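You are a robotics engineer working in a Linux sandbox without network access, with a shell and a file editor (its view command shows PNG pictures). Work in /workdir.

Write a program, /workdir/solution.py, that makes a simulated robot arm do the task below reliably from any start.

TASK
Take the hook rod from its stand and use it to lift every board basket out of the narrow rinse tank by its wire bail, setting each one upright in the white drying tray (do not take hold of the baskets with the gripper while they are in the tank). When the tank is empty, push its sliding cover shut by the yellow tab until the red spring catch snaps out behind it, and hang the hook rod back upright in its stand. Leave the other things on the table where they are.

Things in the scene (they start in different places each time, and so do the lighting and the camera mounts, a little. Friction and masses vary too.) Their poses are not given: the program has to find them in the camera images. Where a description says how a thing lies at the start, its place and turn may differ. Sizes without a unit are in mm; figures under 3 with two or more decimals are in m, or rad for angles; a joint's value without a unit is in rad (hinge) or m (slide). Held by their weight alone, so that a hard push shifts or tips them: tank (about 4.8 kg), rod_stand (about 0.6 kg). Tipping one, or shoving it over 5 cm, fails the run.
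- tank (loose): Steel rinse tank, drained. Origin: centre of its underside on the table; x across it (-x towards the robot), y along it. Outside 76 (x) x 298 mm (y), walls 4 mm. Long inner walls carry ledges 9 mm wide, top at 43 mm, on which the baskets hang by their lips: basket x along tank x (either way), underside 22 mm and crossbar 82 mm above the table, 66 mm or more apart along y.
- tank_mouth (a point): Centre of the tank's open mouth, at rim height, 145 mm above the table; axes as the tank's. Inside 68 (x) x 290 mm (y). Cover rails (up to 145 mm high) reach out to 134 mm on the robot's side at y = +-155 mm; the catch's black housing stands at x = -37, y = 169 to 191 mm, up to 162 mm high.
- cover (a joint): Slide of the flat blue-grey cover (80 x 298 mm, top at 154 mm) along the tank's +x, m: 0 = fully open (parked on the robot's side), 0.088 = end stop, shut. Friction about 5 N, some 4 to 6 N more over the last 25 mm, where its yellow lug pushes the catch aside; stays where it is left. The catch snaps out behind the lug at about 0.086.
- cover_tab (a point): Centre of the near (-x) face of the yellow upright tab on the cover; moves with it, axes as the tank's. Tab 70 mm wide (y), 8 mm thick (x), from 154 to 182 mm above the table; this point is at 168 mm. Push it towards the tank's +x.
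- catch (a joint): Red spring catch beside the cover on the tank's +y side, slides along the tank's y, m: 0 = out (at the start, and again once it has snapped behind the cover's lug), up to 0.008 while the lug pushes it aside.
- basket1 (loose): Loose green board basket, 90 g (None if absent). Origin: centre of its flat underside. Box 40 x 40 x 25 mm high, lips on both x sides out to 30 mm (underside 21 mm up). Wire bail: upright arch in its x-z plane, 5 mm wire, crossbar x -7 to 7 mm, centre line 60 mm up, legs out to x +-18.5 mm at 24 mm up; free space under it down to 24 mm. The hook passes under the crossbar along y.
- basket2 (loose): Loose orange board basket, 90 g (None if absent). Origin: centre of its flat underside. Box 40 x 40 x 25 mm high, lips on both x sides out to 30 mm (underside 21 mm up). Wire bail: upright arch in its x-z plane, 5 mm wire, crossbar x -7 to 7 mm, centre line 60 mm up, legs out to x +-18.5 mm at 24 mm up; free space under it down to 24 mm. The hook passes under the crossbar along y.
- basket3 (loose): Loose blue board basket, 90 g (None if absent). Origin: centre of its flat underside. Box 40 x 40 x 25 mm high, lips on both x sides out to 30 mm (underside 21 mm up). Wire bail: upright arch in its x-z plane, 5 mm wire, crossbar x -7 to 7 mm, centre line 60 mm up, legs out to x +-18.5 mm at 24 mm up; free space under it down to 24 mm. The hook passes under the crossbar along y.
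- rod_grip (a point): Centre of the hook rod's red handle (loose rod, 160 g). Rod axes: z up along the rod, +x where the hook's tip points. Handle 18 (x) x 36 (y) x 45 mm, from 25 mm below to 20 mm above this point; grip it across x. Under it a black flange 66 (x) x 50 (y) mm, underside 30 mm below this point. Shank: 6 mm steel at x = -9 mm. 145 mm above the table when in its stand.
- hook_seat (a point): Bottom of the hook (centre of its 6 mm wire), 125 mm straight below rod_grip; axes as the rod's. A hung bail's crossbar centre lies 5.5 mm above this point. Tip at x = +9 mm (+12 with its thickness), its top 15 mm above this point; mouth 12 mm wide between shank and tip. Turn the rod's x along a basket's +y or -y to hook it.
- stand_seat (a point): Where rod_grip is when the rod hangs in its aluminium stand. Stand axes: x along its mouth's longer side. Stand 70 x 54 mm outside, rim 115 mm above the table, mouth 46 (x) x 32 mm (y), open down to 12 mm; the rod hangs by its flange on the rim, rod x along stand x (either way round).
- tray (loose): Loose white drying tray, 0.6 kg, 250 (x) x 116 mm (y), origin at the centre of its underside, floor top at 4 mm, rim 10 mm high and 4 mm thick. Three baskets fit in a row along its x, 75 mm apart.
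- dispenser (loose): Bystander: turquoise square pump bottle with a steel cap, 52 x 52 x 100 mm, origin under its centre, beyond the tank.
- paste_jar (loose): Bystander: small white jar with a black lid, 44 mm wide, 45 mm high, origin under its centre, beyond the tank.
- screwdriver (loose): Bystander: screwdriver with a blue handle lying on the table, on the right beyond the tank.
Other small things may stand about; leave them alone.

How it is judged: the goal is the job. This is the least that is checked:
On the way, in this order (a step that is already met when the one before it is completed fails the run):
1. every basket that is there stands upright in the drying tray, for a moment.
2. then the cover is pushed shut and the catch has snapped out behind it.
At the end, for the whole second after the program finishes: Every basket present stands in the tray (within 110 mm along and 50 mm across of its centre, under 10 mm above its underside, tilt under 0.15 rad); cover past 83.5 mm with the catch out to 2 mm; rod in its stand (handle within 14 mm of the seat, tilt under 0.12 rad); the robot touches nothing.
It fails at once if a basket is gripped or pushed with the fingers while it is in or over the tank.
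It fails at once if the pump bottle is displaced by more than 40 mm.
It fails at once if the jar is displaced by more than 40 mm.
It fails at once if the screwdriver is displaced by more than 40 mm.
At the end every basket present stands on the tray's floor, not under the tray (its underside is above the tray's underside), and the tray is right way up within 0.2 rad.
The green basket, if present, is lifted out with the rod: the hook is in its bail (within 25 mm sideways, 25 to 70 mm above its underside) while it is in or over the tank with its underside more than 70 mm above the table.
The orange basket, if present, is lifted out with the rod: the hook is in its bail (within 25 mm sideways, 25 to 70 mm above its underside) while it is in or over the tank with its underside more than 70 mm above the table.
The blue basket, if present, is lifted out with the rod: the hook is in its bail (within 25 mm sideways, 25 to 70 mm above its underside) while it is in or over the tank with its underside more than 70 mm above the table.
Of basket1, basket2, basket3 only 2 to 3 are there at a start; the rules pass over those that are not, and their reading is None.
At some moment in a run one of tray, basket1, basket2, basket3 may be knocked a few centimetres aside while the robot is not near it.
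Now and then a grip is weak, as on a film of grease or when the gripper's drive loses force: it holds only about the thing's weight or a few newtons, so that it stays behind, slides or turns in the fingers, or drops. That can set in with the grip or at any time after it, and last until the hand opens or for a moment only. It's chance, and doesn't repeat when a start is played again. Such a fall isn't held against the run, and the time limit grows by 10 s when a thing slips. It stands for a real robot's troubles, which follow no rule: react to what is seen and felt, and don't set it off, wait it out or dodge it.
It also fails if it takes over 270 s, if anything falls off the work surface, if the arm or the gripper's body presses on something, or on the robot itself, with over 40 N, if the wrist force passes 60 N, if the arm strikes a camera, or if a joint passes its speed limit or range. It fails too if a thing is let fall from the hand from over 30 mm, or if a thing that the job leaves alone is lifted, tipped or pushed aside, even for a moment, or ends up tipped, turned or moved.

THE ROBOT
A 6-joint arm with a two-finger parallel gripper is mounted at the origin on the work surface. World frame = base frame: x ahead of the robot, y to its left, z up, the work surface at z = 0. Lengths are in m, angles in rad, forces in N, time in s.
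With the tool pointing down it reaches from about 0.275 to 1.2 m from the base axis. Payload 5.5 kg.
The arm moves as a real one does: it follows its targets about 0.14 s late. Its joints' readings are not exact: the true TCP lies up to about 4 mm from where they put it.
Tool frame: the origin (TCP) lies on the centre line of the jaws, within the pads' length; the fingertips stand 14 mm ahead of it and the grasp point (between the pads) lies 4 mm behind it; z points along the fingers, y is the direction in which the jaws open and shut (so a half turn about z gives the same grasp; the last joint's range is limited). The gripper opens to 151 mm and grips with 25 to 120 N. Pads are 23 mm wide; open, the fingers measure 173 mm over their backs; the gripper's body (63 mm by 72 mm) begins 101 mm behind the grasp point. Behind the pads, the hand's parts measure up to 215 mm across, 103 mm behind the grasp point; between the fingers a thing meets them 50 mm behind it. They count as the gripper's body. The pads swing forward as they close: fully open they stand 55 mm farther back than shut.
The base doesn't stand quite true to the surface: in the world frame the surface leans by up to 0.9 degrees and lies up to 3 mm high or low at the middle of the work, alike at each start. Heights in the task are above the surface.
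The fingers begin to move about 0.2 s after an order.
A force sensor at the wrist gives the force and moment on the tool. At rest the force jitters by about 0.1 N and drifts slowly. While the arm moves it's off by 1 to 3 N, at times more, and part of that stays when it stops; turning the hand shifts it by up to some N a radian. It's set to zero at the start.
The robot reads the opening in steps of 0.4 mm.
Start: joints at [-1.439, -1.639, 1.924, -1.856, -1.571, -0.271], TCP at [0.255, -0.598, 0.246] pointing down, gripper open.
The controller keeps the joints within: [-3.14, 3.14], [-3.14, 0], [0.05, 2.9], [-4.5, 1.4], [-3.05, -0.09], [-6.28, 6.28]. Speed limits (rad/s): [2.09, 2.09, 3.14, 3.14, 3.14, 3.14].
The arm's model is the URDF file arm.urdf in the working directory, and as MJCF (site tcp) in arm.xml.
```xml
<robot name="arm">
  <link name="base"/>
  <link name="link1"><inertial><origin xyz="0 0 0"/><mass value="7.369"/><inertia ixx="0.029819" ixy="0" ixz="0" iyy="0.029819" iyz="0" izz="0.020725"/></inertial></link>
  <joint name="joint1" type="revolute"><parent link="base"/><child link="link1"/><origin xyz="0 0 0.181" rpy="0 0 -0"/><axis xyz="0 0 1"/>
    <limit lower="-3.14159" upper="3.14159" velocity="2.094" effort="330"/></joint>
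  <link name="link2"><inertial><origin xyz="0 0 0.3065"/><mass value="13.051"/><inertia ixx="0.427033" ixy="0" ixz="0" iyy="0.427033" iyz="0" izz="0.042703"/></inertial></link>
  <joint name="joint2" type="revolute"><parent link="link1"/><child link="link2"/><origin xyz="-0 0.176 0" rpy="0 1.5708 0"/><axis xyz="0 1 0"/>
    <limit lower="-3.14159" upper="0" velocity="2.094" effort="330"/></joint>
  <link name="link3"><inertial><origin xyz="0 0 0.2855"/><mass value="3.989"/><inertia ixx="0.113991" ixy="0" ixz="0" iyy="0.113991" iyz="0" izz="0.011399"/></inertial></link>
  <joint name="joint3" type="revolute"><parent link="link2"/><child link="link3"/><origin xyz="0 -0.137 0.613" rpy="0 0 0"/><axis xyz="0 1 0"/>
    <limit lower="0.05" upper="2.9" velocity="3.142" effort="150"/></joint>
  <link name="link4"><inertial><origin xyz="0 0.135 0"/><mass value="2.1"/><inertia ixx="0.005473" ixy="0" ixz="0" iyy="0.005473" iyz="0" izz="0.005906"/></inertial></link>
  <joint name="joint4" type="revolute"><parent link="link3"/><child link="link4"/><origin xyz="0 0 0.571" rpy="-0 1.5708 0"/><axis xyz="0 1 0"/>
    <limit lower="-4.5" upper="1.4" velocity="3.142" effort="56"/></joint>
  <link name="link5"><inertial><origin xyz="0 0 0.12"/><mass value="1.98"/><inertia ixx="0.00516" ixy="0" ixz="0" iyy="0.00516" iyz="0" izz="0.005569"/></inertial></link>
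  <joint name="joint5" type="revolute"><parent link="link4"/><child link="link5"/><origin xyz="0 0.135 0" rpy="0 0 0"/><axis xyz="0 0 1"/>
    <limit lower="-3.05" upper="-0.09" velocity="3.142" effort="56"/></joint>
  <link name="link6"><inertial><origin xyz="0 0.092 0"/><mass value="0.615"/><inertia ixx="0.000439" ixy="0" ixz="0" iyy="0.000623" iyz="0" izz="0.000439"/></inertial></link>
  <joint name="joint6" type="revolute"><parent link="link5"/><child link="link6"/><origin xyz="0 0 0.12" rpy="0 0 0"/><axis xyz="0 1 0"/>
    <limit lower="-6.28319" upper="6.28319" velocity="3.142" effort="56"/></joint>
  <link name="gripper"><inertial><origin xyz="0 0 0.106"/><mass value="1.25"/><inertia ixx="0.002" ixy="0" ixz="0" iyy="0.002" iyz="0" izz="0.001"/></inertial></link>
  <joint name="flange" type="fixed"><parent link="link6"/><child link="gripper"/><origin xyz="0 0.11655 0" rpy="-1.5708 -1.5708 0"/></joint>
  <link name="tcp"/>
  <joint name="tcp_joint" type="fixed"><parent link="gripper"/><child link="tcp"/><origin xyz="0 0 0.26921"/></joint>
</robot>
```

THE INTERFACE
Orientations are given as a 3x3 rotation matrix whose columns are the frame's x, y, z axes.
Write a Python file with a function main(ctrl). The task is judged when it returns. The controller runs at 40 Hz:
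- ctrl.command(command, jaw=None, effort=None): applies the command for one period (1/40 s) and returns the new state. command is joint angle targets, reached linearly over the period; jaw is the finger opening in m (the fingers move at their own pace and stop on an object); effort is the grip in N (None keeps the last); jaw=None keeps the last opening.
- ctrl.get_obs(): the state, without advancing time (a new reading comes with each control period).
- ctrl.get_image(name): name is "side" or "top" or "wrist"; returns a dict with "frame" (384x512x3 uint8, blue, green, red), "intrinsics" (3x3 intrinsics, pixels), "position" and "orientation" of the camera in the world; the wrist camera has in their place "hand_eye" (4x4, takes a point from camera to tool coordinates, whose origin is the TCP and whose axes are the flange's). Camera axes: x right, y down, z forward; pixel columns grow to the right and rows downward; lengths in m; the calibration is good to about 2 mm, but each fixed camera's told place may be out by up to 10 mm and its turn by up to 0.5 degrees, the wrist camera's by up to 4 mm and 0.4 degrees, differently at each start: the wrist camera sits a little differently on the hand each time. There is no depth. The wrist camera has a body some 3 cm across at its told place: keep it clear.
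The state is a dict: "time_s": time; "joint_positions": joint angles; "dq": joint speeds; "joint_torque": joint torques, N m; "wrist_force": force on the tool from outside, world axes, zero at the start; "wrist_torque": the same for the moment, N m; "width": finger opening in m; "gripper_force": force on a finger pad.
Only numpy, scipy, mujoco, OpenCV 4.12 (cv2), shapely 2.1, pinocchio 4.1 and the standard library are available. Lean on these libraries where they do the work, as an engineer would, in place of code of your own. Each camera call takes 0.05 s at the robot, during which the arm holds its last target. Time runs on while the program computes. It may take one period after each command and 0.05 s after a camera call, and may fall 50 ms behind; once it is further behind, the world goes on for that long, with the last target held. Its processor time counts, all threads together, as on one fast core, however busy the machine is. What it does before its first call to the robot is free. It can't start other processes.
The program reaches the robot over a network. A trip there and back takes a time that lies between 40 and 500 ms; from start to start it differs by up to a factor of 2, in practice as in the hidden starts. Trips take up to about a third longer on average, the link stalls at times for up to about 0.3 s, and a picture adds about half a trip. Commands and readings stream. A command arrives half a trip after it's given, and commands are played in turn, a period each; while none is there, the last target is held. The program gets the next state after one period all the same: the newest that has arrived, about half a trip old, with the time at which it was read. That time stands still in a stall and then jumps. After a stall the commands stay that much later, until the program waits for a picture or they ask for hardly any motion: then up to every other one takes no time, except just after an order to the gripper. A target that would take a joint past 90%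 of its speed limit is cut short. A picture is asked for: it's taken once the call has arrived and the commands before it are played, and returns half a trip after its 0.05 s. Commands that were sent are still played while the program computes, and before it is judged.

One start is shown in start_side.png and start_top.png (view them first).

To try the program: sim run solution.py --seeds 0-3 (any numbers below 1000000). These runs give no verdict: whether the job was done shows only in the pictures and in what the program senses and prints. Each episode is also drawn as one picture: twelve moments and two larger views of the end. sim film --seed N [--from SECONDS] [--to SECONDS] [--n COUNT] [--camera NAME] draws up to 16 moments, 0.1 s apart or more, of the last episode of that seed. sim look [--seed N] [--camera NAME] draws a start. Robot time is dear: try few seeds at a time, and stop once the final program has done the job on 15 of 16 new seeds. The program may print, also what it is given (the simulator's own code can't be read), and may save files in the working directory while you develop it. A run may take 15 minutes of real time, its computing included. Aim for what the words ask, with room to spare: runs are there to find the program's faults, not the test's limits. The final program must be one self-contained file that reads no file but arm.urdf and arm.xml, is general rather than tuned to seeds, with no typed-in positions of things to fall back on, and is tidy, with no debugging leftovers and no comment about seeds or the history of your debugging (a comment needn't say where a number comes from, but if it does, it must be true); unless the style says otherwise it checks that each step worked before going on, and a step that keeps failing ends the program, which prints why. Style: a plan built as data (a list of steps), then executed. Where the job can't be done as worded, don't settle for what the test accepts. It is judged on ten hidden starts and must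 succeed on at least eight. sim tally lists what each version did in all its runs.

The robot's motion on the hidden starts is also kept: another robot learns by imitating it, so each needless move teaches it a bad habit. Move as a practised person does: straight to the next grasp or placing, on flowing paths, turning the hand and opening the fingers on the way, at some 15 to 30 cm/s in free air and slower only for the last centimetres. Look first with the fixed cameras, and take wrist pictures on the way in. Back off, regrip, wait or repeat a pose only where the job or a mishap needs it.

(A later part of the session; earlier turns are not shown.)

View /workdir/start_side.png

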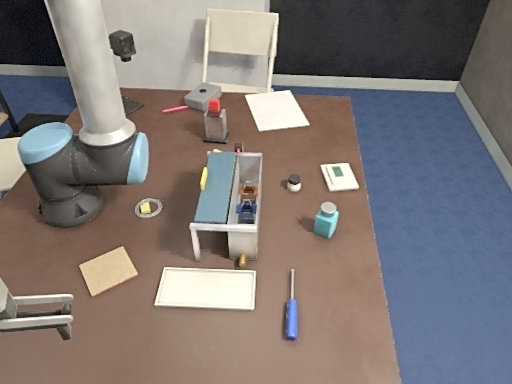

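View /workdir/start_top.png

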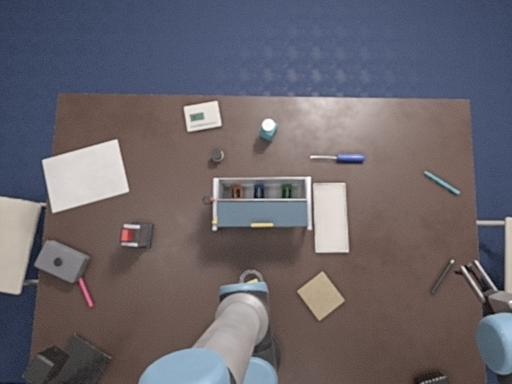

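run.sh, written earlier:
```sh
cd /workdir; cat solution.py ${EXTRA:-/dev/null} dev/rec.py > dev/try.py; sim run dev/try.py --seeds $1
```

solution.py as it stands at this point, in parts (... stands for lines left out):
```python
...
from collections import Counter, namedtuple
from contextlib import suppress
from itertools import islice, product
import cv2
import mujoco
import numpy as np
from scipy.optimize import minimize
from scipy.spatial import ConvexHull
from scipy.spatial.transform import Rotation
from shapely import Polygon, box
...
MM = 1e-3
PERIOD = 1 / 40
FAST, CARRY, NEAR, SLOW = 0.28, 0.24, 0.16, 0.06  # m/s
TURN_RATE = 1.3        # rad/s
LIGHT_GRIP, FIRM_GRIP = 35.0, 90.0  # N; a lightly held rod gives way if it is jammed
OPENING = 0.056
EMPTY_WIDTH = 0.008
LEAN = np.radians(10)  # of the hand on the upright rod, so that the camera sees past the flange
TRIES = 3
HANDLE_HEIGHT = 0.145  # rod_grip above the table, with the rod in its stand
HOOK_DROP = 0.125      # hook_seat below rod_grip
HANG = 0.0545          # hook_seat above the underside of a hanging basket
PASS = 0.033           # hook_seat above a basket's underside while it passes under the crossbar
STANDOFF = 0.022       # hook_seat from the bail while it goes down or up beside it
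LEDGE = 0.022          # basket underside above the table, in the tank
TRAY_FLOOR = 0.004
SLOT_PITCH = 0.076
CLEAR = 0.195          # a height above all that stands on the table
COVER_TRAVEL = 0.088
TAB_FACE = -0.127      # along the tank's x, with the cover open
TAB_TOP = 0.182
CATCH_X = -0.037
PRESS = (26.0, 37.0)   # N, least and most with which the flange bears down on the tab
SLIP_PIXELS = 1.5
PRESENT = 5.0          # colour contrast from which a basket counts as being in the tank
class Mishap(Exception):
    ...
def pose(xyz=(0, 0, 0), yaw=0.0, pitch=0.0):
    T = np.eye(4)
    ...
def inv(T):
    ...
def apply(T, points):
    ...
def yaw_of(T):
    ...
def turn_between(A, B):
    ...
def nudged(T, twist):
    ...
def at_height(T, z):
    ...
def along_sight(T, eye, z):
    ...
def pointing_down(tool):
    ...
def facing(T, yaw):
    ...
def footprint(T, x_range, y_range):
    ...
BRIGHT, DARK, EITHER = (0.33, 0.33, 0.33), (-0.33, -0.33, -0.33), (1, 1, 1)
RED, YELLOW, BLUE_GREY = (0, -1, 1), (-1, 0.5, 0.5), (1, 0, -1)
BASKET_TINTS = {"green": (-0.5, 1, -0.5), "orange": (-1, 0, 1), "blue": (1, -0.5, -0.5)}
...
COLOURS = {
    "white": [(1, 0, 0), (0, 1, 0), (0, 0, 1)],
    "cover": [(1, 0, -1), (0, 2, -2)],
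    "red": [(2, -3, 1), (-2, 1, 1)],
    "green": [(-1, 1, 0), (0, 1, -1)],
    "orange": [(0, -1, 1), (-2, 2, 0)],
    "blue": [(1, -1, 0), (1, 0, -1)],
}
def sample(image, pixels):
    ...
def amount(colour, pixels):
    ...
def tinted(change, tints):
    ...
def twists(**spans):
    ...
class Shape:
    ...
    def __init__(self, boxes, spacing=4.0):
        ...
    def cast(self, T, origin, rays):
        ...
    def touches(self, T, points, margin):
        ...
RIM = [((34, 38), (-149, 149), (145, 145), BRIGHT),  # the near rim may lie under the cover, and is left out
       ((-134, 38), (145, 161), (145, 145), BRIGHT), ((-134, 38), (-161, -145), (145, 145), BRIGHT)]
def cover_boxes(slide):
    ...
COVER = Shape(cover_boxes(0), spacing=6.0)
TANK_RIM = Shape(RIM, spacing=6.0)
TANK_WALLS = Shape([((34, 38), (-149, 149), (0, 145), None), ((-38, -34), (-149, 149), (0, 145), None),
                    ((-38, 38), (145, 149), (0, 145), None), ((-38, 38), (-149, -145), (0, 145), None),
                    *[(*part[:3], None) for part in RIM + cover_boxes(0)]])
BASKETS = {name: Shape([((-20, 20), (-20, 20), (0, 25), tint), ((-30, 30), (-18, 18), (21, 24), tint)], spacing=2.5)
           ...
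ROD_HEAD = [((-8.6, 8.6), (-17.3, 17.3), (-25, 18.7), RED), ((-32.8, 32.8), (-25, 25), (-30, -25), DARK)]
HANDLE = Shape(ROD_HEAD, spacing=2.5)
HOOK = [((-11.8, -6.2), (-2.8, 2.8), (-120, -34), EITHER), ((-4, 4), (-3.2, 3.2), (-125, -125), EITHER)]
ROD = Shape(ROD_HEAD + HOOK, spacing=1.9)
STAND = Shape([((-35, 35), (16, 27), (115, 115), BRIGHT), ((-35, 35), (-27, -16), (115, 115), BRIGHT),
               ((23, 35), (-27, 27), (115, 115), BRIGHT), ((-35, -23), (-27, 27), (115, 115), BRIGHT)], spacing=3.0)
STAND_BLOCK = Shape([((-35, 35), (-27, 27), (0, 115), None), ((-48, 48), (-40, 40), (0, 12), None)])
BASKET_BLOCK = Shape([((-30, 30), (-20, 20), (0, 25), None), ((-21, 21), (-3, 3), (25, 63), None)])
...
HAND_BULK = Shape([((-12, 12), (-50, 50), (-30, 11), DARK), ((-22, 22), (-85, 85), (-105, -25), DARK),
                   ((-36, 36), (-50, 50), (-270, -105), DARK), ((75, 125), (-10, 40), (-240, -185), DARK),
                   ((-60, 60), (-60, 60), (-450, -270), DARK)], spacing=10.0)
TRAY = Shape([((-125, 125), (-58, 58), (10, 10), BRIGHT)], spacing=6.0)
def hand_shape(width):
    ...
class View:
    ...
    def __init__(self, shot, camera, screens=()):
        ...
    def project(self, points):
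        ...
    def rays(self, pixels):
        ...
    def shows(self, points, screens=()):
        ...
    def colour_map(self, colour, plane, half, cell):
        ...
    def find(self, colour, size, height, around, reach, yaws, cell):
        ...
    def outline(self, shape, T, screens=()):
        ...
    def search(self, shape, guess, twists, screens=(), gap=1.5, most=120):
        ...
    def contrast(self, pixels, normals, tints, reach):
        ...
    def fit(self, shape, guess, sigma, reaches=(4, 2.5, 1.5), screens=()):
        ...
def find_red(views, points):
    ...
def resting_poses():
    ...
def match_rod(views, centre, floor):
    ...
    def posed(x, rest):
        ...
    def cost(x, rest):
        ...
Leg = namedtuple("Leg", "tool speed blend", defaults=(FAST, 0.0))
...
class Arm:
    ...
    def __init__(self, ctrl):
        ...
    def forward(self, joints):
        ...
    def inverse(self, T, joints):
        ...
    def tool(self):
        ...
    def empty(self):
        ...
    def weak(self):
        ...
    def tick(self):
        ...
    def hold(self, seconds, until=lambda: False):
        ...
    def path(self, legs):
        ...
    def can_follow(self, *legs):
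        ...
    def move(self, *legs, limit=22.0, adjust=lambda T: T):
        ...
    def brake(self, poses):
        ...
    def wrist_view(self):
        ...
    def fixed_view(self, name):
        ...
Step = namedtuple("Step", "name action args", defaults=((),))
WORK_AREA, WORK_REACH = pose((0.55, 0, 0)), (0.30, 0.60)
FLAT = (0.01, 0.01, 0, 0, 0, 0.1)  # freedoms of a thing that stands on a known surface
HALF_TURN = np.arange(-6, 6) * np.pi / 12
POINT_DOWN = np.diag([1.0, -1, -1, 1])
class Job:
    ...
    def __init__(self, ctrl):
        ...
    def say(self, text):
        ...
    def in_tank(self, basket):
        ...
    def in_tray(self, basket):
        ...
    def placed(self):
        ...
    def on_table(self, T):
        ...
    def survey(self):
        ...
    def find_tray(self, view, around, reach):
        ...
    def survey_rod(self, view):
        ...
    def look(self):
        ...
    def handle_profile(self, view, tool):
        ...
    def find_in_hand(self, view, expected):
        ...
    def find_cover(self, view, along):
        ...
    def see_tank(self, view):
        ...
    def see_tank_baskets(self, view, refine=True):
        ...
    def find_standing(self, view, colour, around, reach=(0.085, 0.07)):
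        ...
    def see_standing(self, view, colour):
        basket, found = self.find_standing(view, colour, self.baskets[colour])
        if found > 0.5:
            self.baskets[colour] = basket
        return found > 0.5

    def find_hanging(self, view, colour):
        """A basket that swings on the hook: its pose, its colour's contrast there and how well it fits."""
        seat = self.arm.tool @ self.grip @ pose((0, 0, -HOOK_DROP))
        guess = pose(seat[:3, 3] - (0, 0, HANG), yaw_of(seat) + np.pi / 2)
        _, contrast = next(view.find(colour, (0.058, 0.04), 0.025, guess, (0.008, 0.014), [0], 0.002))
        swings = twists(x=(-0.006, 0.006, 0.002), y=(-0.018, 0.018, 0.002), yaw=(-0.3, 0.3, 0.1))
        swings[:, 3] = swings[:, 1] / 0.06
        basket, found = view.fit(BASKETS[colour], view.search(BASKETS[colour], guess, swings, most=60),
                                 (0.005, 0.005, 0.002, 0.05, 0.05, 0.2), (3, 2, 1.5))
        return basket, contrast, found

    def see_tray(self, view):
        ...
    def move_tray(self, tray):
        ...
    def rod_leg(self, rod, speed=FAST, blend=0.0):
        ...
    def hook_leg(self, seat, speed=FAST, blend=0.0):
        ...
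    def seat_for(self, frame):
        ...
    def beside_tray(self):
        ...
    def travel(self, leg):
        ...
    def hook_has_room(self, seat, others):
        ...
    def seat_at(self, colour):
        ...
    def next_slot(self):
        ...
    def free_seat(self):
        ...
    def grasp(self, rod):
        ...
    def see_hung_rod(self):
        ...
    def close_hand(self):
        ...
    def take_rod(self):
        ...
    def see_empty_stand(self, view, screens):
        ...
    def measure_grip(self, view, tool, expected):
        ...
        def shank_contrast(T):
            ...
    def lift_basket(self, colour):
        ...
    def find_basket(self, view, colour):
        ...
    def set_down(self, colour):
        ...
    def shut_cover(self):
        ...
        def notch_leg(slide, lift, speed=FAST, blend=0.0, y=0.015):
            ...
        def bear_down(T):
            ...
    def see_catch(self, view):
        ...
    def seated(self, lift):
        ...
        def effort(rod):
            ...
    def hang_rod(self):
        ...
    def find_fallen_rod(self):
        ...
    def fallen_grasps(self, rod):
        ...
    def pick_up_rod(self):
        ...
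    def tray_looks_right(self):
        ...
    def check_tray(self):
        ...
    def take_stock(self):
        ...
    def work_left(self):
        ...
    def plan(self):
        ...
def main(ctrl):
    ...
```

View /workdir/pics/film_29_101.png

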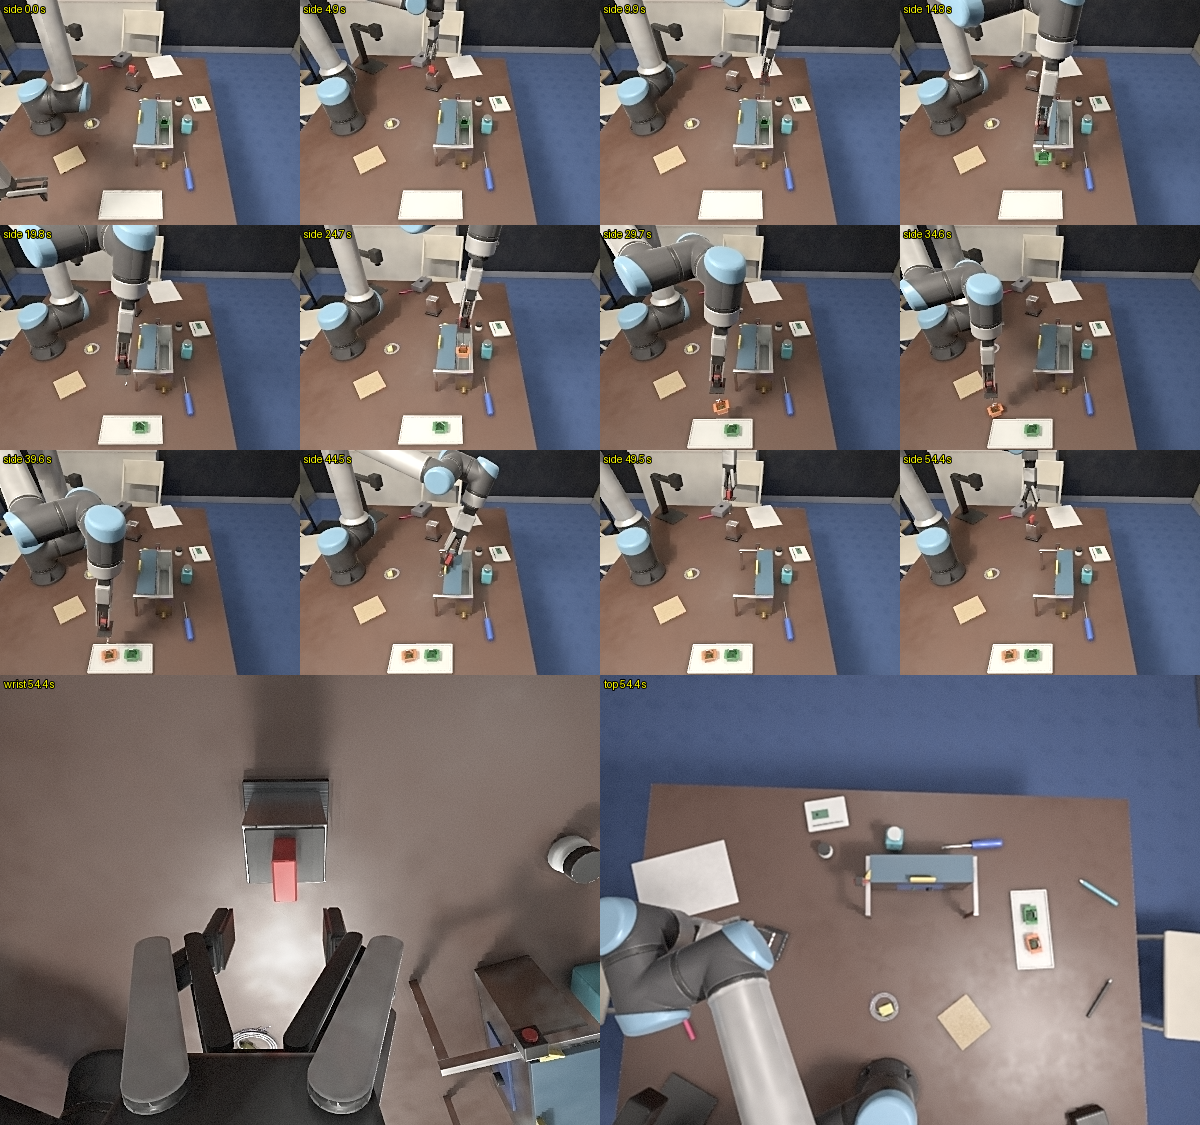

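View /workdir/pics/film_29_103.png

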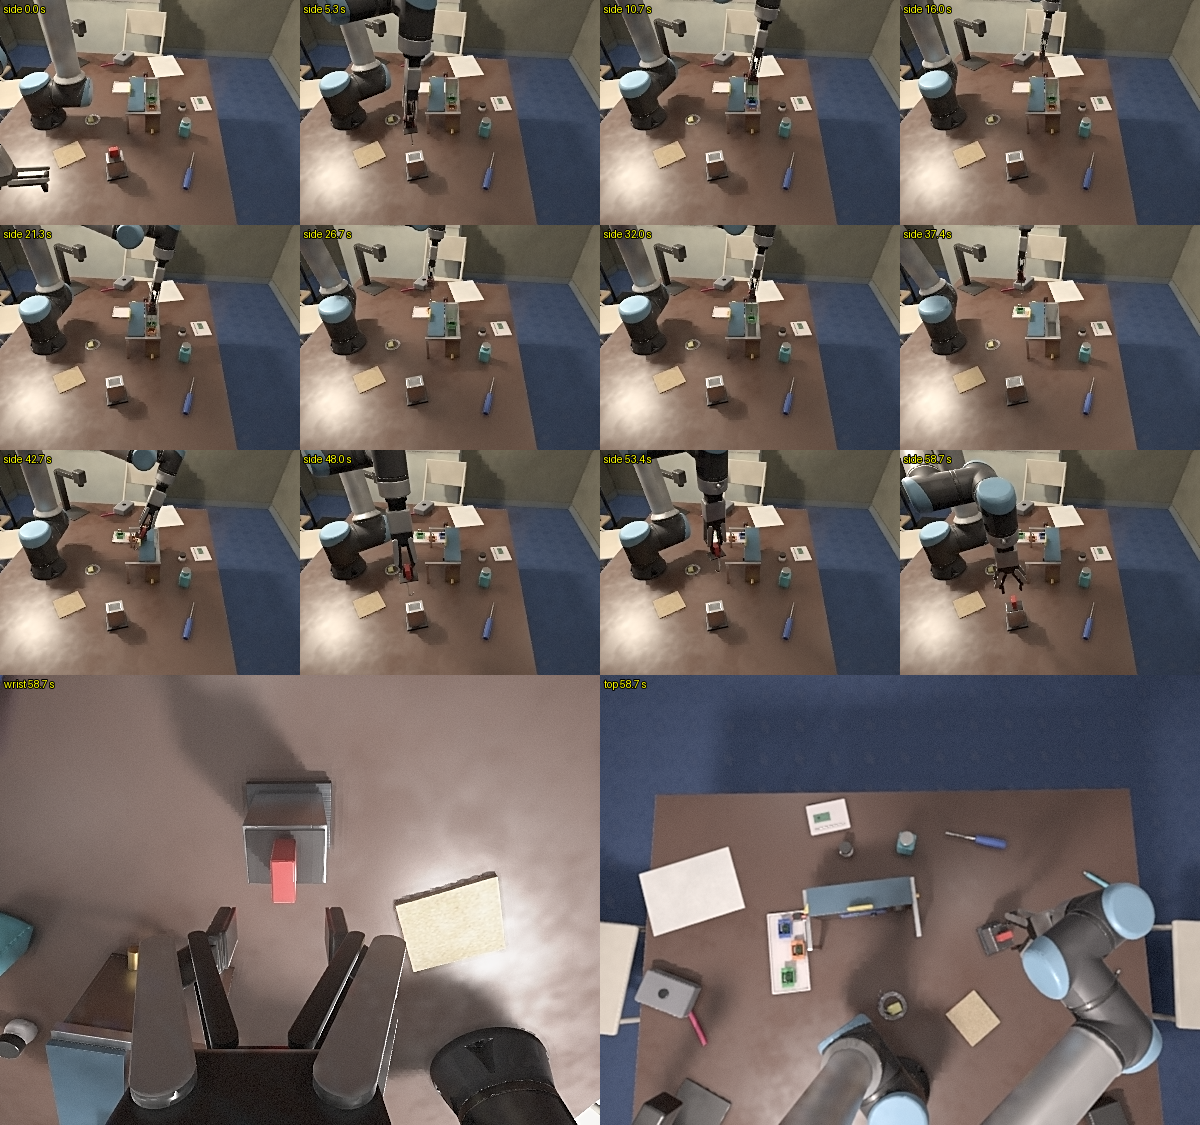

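```bash
cd /workdir && sim film --seed 101 --from 26 --to 30.5 --n 16 --camera wrist; sim film --seed 101 --from 26 --to 30.5 --n 16 --camera side
```

```text
picture: /workdir/pics/part_3_101.png
picture: /workdir/pics/part_4_101.png
```

View /workdir/pics/part_3_101.png

View /workdir/pics/part_4_101.png

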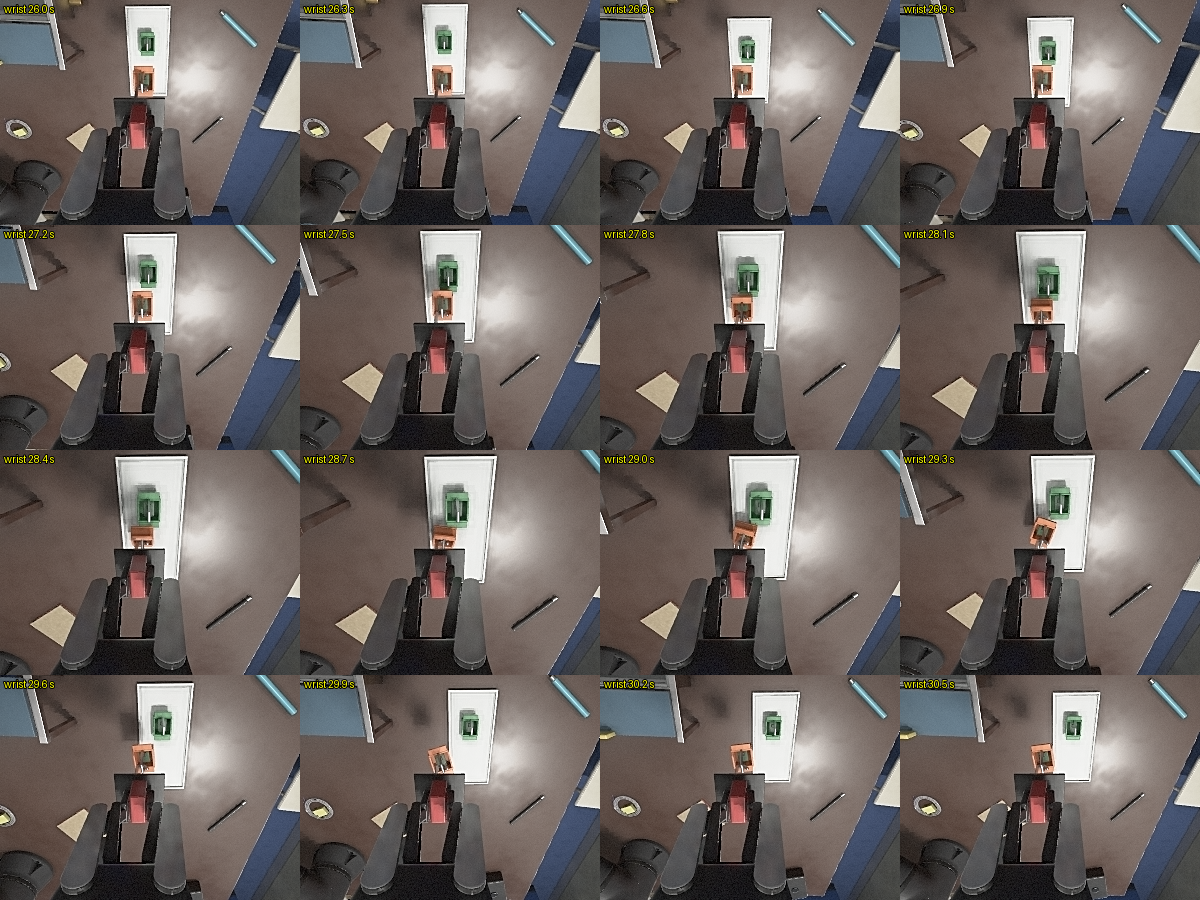

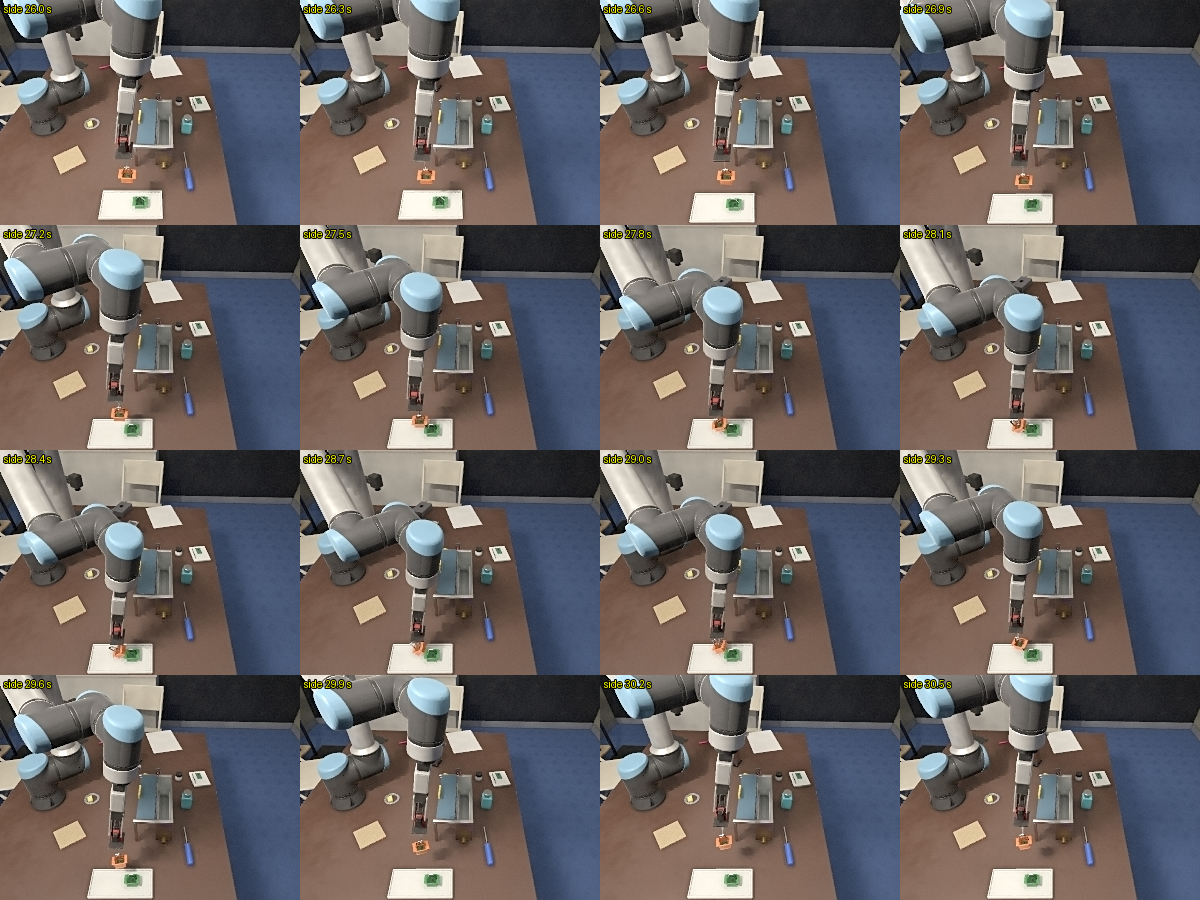

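```bash
cd /workdir && cat > dev/ed1.py <<'E'
for f in ('solution.py','dev/debug_solution.py'):
    s=open(f).read()
    def rep(a,b):
        global s
        assert s.count(a)==1,(f,s.count(a),a)
        s=s.replace(a,b)
    rep('''        basket, found = self.find_standing(view, colour, self.baskets[colour])
        if found > 0.5:
            self.baskets[colour] = basket
        return found > 0.5
''','''        """Whether a basket stands near where it should, and is not merely hanging in that line of sight."""
        basket, found = self.find_standing(view, colour, self.baskets[colour])
        seen = found > 0.85 or found > max(0.5, self.find_hanging(view, colour)[2])
        if seen:
            self.baskets[colour] = basket
        return seen
''')
    rep("y=(-0.018, 0.018, 0.002), yaw=(-0.3, 0.3, 0.1))","y=(-0.018, 0.018, 0.002), yaw=(-0.6, 0.6, 0.1))")
    open(f,'w').write(s)
E
python dev/ed1.py; sed -i 's/cat solution.py/cat dev\/debug_solution.py/' dev/run.sh; bash dev/run.sh 101 2>&1 | tee dev/log101.txt; cat dev/push2.py
```

```text
seed 101: ran (50.06 s, 0.91 s of it while the program computed)
  peaks (forces smoothed over 0.04 s; joint_speed as a share of its limit): {'wrist_N': 34.58, 'joint_speed': 0.35}
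  printed:
       0.0 s  survey the table
       0.0 s      green 12.1
       0.0 s      orange 13.3
       0.0 s  tank [656.6, -86.9, -0.0, 0.0, -0.0, 1.6] 0.96 0.006000000000000116 tray [537.7, -436.8, 0.0, -0.0, -0.0, 4.3] 1.0 rod [437.4, 368.3, 145.0, 0.0, 0.0, 72.7] 0.9090909090909091
       0.0 s  take the rod
       4.5 s    rod [436.3, 371.1, 149.0, -0.0, -0.0, 71.8] 0.95
       7.5 s    stand [437.6, 369.8, 8.7, 0.0, -0.0, 161.8] 0.97
       7.5 s    grip [-2.4, -0.6, -0.1, 0.0, -0.0, 0.9] 0.89
       7.5 s    shank 7.254095 22.546217
       7.5 s  lift the green basket
       9.8 s    in hand 0.0 0.75 36
       9.8 s    cover [668.8, -86.5, 8.9, -0.0, 0.0, 2.3] 0.9
       9.8 s    tank [661.0, -82.6, 7.7, 0.1, 0.0, 2.1] 0.91 6.9
       9.8 s      green 13.7
       9.8 s      green [-0.6, 91.1, 22.0, 0.0, -0.0, 0.4] 0.94
       9.8 s      orange 9.5
       9.8 s      orange [-1.2, -87.7, 22.0, 0.0, -0.0, 0.3] 0.87
      15.2 s  set down the green basket
      15.5 s    in hand 0.0 0.7 35
      15.5 s      green hanging [-3.4, 2.0, -1.6, 0.8, 1.7, -1.1] 24.7 0.99
      15.5 s    tray [539.1, -436.8, 8.3, -0.0, 0.0, 4.5] 1.0
      19.4 s    in hand 0.0 0.71 35
      19.4 s    tray [540.0, -435.5, 8.1, 0.0, 0.0, 4.6] 0.99
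      19.4 s      green standing [35.7, 2.3, 3.6, -0.2, -1.6, -0.6] 23.1 0.96
      19.4 s  lift the orange basket
      21.2 s    in hand 0.0 0.77 36
      21.2 s    cover [665.3, -85.8, 6.3, -0.0, -0.0, 2.4] 0.83
      21.2 s    tank [659.6, -86.1, 6.3, -0.0, -0.0, 2.0] 0.94 4.7
      21.2 s      orange 9.3
      21.2 s      orange [-1.4, -85.3, 22.0, 0.0, -0.0, 0.6] 1.0
      26.0 s  set down the orange basket
      26.2 s    in hand 0.0 0.7 35
      26.2 s      orange hanging [-4.1, 2.5, -1.0, 2.0, 3.3, 0.0] 22.7 1.0
      26.2 s    tray [538.5, -436.5, 8.1, -0.0, -0.0, 4.5] 1.0
      26.2 s      green standing [37.0, 2.4, 3.5, -1.4, -2.2, -0.5] 25.0 0.97
      30.2 s    in hand 0.0 0.72 35
      30.2 s    tray [501.0, -453.0, 8.0, 0.0, -0.0, 4.6] 0.94
      30.2 s      green standing [49.8, 3.6, 4.1, -1.5, -1.7, -2.1] 22.0 0.95
      30.2 s      orange standing [-45.1, 81.9, 3.2, -0.0, -1.9, -83.4] 14.2 0.54
      30.2 s      orange hanging [3.3, 1.0, -1.0, 0.6, -6.8, 9.9] 22.9 0.9
      30.2 s      orange hanging [3.3, 1.0, -1.0, 0.6, -6.8, 9.9] 22.9 0.9
      30.2 s      orange standing [-14.6, 78.6, -0.1, 3.1, -0.3, 10.9] 22.0 0.59
      30.2 s  failed to set down the orange basket: the orange basket does not stand where it was put
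      30.7 s    in hand 0.0 0.73 35
      30.7 s  set down the orange basket
      32.2 s    in hand 0.0 0.71 35
      32.2 s      orange hanging [-7.9, 5.5, 0.5, 6.6, 1.1, 11.1] 21.5 1.0
      32.2 s    tray [499.9, -454.2, 8.1, -0.0, -0.0, 4.6] 1.0
      32.2 s      green standing [50.1, 3.7, 4.0, -2.2, -1.3, -2.4] 25.4 0.95
      36.1 s    in hand 0.0 0.71 36
      36.1 s    tray [501.3, -453.2, 8.2, 0.0, 0.0, 4.7] 0.99
      36.1 s      green standing [49.0, 3.8, 3.8, -1.4, -1.0, -2.4] 23.7 0.96
      36.1 s      orange standing [-42.8, 4.0, 4.7, 0.8, -0.3, 9.6] 23.5 0.98
      36.1 s  shut the cover
      38.3 s    in hand -0.5 0.63 36
      38.3 s    cover [666.5, -81.4, 6.3, -0.0, -0.0, 1.8] 0.92
      41.6 s    notch [-0.03757197  0.0144972   0.1773258 ] [-8.74325063  1.12759828 29.10347811]
      43.2 s    in hand 0.0 0.43 94
      43.2 s    cover [747.8, -79.9, 7.2, -0.0, -0.0, 1.8] 0.97
      43.2 s    catch [661.3, -82.7, 7.2, -0.0, -0.0, 1.8] 0.0865 0.1545 89.21875
      43.2 s  hang up the rod
      45.4 s    in hand 0.5 0.57 94
      45.4 s    stand [439.5, 371.2, 6.8, -0.0, 0.0, 162.0] 1.0
      45.4 s    top [498.9, -451.8, 8.7, -0.0, -0.0, 4.4] [([49.3, 9.8], 21), ([-41.9, 10.2], 18)]
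      48.7 s    rod [440.3, 371.4, 151.9, 0.0, 0.0, -17.2] 0.81
      48.7 s    hung [0.7, 0.4, 0.1, -0.0, 0.0, 0.8]
      48.7 s  done
    saved 431101
seed 101 drawn, picture: /workdir/pics/film_30_101.png
1 run
import sys
from u import *
for k in sys.argv[1:]:
  p,l,_=load(k);F=np.array([o['wrist_force'] for q,j,o in l]);P=np.array([fk(o['joint_positions'])[:3,3] for q,j,o in l])
  i=np.flatnonzero(F[:,2]>15);i=i[i>len(l)*.6]
  if not len(i):print(k,'none');continue
  e=i[0]+np.argmax(P[i[0]:i[0]+120,0]);a=e-130+np.argmax(F[e-130:e,0]<-3.5);d=(P[a:e+1,0]-P[e,0])*1000
  print(k,'  '.join('%d:%.0f/%.0f'%(x,-F[a+np.argmax(d>=x),0],F[a+np.argmax(d>=x),2]) for x in (-80,-60,-45,-35,-28,-24,-20,-15,-10,-6,-4,-3,-2,-1,0)),'onset',round(d[0],1))
```

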